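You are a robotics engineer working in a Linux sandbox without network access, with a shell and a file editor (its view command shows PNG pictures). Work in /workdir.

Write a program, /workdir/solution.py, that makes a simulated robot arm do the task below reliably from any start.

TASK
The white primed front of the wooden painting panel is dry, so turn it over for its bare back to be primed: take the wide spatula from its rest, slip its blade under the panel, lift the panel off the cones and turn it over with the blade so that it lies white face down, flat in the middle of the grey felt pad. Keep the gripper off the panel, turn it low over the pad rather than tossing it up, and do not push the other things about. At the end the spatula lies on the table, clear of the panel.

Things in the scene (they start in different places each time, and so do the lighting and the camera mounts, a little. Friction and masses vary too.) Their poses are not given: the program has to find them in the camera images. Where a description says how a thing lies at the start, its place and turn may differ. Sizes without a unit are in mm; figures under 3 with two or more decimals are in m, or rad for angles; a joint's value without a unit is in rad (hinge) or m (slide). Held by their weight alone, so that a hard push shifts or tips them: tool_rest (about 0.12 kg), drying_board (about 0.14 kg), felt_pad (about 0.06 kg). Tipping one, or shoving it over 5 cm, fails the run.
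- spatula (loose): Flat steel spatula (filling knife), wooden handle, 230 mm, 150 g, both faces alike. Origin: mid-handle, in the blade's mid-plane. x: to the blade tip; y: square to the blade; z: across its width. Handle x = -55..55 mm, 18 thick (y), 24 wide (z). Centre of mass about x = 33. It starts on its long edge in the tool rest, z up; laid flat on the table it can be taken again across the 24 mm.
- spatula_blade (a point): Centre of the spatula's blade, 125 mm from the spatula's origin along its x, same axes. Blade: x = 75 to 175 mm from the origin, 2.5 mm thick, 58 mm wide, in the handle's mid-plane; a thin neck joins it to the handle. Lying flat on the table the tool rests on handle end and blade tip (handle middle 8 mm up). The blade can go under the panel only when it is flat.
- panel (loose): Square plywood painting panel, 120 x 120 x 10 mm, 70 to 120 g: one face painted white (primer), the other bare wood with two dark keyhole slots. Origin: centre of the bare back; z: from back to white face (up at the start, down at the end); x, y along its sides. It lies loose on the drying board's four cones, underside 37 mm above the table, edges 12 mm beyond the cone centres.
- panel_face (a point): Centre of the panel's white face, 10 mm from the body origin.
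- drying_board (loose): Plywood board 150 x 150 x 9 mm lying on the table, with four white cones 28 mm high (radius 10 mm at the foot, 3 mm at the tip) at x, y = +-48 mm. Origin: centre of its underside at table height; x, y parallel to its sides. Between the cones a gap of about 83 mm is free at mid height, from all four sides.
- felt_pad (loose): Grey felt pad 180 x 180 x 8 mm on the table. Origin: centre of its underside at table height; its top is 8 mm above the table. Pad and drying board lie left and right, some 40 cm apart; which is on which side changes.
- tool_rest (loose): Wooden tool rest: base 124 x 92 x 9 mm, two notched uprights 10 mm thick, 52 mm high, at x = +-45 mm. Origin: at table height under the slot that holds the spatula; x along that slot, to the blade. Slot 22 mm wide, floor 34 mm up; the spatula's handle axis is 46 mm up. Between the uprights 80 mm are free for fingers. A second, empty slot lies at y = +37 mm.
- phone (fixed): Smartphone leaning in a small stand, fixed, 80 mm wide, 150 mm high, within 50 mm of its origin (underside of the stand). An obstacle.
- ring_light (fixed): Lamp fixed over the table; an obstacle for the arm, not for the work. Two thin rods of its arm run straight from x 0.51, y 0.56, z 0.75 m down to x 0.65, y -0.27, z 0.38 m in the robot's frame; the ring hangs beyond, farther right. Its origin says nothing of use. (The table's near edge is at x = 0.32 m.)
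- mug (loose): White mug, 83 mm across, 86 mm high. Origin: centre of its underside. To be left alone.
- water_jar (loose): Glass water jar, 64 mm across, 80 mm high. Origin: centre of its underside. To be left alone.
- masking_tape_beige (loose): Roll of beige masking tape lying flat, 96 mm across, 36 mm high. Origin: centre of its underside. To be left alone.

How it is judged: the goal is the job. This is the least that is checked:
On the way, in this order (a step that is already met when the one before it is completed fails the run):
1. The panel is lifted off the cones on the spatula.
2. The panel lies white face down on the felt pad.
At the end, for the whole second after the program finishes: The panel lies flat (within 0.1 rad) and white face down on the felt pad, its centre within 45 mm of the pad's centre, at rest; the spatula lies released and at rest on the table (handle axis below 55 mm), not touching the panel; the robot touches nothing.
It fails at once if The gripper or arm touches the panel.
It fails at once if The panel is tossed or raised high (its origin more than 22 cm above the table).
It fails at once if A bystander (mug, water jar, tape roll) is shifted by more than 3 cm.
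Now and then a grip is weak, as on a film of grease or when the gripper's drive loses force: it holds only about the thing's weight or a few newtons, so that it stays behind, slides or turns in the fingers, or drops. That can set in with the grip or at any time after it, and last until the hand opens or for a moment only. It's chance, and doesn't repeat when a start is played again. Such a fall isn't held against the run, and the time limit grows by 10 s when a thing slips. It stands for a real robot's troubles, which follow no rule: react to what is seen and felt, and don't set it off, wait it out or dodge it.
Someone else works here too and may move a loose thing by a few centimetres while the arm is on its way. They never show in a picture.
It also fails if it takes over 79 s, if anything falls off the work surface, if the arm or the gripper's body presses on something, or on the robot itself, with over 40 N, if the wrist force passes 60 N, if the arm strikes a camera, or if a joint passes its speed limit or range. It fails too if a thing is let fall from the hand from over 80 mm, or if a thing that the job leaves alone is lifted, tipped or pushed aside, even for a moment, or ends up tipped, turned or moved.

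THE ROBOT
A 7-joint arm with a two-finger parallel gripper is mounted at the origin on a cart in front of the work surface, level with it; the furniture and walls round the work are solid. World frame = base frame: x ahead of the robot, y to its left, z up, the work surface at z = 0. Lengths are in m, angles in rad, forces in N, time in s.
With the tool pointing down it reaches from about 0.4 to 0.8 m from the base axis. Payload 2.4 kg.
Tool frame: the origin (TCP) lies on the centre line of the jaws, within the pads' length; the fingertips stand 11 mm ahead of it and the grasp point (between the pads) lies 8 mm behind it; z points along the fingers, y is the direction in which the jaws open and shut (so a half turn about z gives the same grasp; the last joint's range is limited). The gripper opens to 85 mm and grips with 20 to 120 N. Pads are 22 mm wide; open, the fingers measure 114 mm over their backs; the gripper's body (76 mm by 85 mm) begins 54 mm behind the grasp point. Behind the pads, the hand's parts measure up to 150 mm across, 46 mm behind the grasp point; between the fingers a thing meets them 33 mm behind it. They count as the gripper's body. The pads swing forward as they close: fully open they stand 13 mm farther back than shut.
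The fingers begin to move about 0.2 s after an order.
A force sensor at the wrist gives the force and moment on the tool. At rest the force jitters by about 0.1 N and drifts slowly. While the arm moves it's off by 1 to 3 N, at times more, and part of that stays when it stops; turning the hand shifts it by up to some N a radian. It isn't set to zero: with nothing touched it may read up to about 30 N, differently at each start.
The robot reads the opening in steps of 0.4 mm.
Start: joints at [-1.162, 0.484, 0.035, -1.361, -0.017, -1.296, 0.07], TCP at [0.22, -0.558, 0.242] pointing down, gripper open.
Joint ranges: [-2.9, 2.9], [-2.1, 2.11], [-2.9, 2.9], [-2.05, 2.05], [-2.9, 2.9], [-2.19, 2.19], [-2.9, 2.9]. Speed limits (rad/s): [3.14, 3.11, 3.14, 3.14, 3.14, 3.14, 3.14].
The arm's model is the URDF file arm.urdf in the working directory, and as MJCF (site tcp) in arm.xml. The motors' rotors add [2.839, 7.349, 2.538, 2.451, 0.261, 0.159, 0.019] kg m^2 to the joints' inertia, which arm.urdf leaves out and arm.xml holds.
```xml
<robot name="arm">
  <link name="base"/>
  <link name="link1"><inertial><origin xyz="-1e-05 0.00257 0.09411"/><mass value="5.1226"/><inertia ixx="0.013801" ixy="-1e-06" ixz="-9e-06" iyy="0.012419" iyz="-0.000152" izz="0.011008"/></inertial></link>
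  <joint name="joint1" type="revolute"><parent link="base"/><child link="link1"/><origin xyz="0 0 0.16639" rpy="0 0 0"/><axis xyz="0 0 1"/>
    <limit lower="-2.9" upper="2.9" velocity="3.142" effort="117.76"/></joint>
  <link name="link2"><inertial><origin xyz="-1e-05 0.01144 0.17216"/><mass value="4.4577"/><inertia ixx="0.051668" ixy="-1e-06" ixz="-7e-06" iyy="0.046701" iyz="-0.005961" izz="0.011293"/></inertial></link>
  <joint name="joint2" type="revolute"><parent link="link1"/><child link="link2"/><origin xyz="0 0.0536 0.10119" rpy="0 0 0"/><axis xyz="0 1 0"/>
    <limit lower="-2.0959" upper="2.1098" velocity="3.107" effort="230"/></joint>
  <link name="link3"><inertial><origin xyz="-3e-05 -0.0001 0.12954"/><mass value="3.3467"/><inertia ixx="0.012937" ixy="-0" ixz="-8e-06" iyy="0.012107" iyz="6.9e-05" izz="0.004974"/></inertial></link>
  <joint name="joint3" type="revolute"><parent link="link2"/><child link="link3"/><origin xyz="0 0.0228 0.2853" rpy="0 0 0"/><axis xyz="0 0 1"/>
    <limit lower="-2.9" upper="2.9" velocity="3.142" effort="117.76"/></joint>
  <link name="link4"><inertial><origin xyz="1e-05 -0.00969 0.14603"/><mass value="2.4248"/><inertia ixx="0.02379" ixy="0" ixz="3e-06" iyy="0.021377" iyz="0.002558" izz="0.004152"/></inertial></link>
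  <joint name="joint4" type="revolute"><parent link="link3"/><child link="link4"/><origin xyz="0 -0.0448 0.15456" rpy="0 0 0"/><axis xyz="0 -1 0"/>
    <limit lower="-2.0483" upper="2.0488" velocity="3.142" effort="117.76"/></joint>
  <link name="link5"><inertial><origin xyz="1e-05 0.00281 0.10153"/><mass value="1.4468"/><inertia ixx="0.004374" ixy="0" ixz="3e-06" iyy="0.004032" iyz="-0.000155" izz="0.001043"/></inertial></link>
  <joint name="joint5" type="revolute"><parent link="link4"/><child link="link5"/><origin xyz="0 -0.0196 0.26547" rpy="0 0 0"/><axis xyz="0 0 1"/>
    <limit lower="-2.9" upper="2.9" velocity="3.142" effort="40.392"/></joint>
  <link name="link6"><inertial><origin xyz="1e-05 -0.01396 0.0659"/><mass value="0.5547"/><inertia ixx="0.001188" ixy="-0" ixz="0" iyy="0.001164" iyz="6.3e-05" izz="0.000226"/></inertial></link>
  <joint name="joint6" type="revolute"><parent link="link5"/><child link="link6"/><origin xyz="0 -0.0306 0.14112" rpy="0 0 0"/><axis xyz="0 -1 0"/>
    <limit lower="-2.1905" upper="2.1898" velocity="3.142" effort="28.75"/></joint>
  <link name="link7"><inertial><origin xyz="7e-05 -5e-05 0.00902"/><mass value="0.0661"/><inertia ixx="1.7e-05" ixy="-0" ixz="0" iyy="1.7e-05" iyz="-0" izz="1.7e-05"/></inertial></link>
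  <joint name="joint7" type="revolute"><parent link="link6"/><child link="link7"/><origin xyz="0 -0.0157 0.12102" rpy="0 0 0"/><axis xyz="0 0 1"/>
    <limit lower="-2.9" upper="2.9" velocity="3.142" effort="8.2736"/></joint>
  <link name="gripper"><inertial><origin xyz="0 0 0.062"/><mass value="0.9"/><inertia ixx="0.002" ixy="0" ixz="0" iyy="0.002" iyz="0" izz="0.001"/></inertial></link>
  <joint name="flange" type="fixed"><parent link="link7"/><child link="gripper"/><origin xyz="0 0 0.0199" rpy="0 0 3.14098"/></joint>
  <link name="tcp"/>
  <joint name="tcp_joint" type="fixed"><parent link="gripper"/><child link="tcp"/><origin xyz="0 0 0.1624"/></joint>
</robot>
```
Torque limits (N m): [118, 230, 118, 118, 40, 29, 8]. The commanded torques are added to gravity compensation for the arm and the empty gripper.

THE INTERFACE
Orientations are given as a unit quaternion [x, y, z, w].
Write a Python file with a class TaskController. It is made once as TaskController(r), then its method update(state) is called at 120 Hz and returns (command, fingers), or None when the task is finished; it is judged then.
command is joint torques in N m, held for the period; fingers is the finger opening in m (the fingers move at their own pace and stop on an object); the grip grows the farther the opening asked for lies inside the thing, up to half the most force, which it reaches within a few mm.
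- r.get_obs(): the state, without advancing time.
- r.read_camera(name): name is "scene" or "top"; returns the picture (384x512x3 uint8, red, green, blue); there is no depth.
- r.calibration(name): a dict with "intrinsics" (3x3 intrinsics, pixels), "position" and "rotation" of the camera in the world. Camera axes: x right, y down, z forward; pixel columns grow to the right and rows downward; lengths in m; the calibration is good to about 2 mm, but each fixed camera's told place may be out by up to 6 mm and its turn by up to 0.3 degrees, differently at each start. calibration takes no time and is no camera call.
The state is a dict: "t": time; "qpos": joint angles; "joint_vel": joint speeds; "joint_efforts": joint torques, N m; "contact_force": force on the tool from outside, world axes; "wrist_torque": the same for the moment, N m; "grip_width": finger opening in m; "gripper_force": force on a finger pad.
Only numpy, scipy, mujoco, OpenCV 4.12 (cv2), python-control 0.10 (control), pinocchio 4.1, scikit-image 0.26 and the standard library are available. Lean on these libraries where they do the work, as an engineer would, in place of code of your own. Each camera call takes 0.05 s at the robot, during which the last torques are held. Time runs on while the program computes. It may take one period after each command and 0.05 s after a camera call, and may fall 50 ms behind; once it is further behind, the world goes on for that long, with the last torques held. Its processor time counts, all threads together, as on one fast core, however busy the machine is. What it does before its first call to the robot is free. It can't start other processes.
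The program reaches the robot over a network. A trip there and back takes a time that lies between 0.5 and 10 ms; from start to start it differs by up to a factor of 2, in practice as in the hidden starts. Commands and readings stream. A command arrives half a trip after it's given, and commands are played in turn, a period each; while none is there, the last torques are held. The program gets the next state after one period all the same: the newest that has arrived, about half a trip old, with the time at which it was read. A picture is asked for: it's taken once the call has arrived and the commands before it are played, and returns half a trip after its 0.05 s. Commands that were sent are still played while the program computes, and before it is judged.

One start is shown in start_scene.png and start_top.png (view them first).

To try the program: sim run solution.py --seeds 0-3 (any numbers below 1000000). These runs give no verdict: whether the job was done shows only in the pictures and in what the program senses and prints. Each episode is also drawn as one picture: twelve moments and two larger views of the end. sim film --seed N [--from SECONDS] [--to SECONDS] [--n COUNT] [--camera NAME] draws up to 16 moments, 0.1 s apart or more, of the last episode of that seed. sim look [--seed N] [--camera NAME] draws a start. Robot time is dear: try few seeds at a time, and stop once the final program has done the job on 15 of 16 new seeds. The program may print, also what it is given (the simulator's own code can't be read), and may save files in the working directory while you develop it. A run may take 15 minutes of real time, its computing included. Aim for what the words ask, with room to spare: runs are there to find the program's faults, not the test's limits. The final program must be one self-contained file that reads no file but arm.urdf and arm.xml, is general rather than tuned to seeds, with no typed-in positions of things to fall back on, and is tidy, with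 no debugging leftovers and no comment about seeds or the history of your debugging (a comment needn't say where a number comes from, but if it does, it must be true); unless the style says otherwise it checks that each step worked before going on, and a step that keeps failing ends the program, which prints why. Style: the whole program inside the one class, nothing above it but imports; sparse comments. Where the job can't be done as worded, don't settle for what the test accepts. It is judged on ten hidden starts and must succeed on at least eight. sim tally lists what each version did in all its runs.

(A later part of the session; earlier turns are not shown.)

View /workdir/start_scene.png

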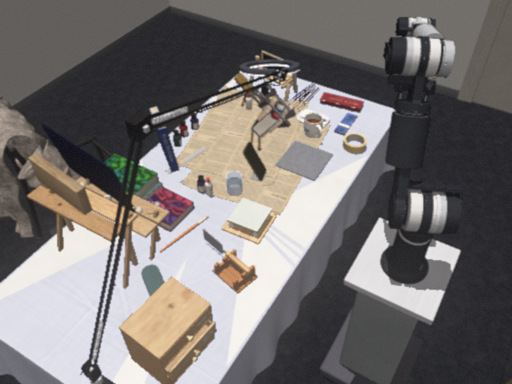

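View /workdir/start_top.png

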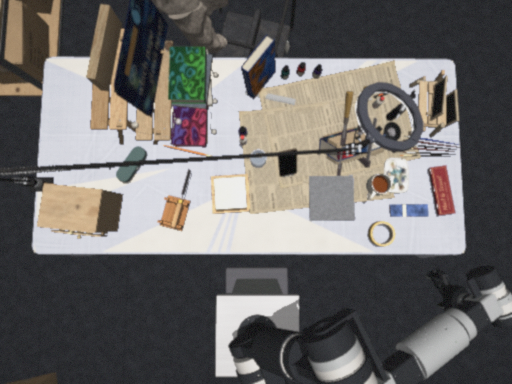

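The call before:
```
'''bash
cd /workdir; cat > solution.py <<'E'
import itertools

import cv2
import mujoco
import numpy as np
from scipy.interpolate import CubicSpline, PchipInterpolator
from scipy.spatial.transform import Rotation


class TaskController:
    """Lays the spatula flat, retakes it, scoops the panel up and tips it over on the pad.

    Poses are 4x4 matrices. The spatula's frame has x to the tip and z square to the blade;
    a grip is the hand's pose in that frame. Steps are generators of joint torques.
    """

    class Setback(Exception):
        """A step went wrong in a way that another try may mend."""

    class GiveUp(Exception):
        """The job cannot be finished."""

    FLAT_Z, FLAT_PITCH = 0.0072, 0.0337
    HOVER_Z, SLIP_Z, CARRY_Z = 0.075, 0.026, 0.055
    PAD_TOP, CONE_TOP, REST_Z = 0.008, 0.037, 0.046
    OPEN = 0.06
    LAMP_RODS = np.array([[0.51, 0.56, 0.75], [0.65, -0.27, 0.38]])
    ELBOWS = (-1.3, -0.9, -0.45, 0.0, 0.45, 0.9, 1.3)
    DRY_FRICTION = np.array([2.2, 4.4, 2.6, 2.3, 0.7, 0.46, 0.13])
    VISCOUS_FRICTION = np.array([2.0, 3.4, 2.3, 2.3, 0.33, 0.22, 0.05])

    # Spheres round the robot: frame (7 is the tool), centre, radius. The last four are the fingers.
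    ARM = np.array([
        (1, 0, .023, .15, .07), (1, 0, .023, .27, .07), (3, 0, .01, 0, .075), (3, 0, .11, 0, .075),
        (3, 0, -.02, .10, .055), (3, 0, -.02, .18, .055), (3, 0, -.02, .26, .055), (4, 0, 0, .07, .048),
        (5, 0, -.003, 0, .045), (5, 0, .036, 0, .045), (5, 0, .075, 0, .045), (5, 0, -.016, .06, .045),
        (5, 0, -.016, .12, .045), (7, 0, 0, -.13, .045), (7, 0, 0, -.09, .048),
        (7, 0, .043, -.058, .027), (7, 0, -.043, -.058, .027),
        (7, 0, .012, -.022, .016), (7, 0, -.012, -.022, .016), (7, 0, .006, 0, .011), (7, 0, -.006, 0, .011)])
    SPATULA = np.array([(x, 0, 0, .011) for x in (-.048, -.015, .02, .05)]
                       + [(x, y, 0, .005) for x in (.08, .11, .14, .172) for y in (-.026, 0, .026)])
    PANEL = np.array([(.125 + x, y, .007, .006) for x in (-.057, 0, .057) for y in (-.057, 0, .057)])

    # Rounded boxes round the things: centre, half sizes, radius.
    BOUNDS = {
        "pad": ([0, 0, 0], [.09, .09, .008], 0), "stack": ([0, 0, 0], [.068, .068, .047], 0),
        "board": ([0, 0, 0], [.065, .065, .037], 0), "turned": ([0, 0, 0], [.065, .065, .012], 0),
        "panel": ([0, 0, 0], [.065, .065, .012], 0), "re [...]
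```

```text
0 0.4 7 [ 0.652 -0.106]  A90 ro:22 lay33(29) ro:50 B39/1 ro:34 scoop4/4/-0.5 ro:4 tip10/276/1.15/0.5 dq7=3.6 ro:14 dense6 back12
1 0.4 7 [ 0.657 -0.112]  A78 ro:50 lay33(48) ro:38 B55/1 ro:46 scoop17/9/-0.5 ro:17 tip69/86/1.15/-0.5 dq7=-3.1 ro:18 dense64 back60
2 0.4 7 [ 0.659 -0.107]  A10 ro:7 lay33(45) ro:10 B55/1 ro:48 scoop30/9/0.0 ro:50 tip49/104/1.15/0.0 dq7=-3.3 ro:18 dense45 back65
3 0.4 7 [ 0.663 -0.116]  A81 ro:48 lay33(42) ro:37 B42/1 ro:31 scoop14/9/-0.5 ro:40 tip55/246/1.15/-0.9 dq7=1.3 ro:18 dense55 back55
4 0.3 7 [ 0.657 -0.114]  A77 ro:50 lay33(40) ro:37 B50/1 ro:45 scoop31/9/-0.5 ro:45 tip39/97/1.15/-0.5 dq7=-3.3 ro:17 dense38 back46
5 0.4 7 [ 0.65  -0.111]  A20 ro:20 lay33(38) ro:20 B32/1 ro:17 scoop14/3/0.0 ro:45 tip47/47/1.15/-0.5 dq7=-0.6 ro:18 dense41 back35
6 0.4 7 [ 0.659 -0.114]  A90 ro:-3 lay33(29) ro:43 B30/1 ro:47 scoop47/9/-0.9 ro:40 tip41/53/1.15/-1.3 dq7=-2.6 ro:18 dense41 back46
7 0.3 7 [ 0.657 -0.111]  A69 ro:12 lay33(32) ro:50 B28/0 ro:28 scoop30/9/0.0 ro:27 tip31/268/1.15/0.0 dq7=-0.5 ro:14 dense31 back34
8 0.3 7 [ 0.658 -0.115]  A48 ro:11 lay33(37) ro:44 B55/0 ro:46 scoop37/9/0.0 ro:45 tip40/91/1.15/0.0 dq7=3.2 ro:18 dense40 back40
9 0.3 7 [ 0.657 -0.108]  A83 ro:12 lay33(37) ro:44 B48/0 ro:46 scoop14/11/0.0 ro:41 tip48/65/1.15/-0.5 dq7=3.2 ro:18 dense48 back53
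10 0.4 7 [ 0.653 -0.11 ]  A64 ro:22 lay33(34) ro:50 B46/1 ro:45 scoop37/3/0.0 ro:44 tip51/259/1.15/0.0 dq7=3.1 ro:14 dense49 back47
11 0.4 7 [ 0.65  -0.114]  A66 ro:1 lay33(40) ro:28 B55/1 ro:41 scoop26/4/-0.5 ro:26 tip38/274/1.15/-0.5 dq7=2.9 ro:18 dense38 back38
12 0.4 7 [ 0.655 -0.112]  A41 ro:15 lay33(47) ro:42 B55/0 ro:48 scoop37/3/0.0 ro:50 tip38/269/1.15/-0.5 dq7=-3.3 ro:18 dense37 back36
13 0.4 7 [ 0.659 -0.113]  A55 ro:-2 lay33(41) ro:50 B44/1 ro:43 scoop45/3/0.0 ro:40 tip49/257/1.15/0.0 dq7=3.4 ro:14 dense48 back53
14 0.4 7 [ 0.656 -0.104]  A55 ro:29 lay33(45) ro:39 B22/1 ro:10 scoop23/3/-0.5 ro:33 tip39/267/1.15/0.0 dq7=3.4 ro:18 dense33 back35
15 0.4 7 [ 0.651 -0.109]  A78 ro:50 lay33(33) ro:28 B45/0 ro:33 scoop-8/3/0.0 ro:0 tip11/270/1.15/0.9 dq7=-2.5 ro:11 dense11 back21
16 0.4 7 [ 0.651 -0.111]  A56 ro:29 lay33(35) ro:39 B43/1 ro:45 scoop16/3/0.0 ro:36 tip31/273/1.15/0.0 dq7=3.2 ro:14 dense24 back29
17 0.4 7 [ 0.652 -0.109]  A60 ro:39 lay33(45) ro:50 B41/1 ro:41 scoop14/3/0.0 ro:41 tip52/57/1.15/-0.5 dq7=-0.6 ro:18 dense49 back53
18 0.4 7 [ 0.653 -0.108]  A22 ro:-0 lay33(62) ro:22 B40/1 ro:47 scoop35/10/0.0 ro:44 tip5/275/1.15/0.9 dq7=-0.0 ro:5 dense5 back12
19 0.4 7 [ 0.659 -0.105]  A50 ro:17 lay33(35) ro:44 B43/1 ro:45 scoop46/3/0.0 ro:35 tip25/271/1.15/0.0 dq7=3.0 ro:14 dense21 back24
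20 0.4 7 [ 0.66 -0.12]  A46 ro:4 lay33(43) ro:42 B38/1 ro:45 scoop48/9/-0.5 ro:45 tip68/102/1.15/0.0 dq7=-3.0 ro:18 dense68 back44
21 0.4 7 [ 0.663 -0.11 ]  A29 ro:16 lay33(43) ro:29 B55/1 ro:11 scoop56/9/-0.9 ro:42 tip59/100/1.15/-0.5 dq7=-2.7 ro:18 dense59 back51
22 0.4 7 [ 0.654 -0.113]  A60 ro:17 lay33(40) ro:50 B55/1 ro:46 scoop56/3/-0.5 ro:50 tip18/273/1.15/0.0 dq7=3.1 ro:17 dense14 back19
23 0.4 7 [ 0.653 -0.114]  A43 ro:9 lay33(38) ro:32 B55/0 ro:33 scoop31/3/0.0 ro:47 tip49/260/1.15/0.0 dq7=-3.0 ro:18 dense48 back50
```

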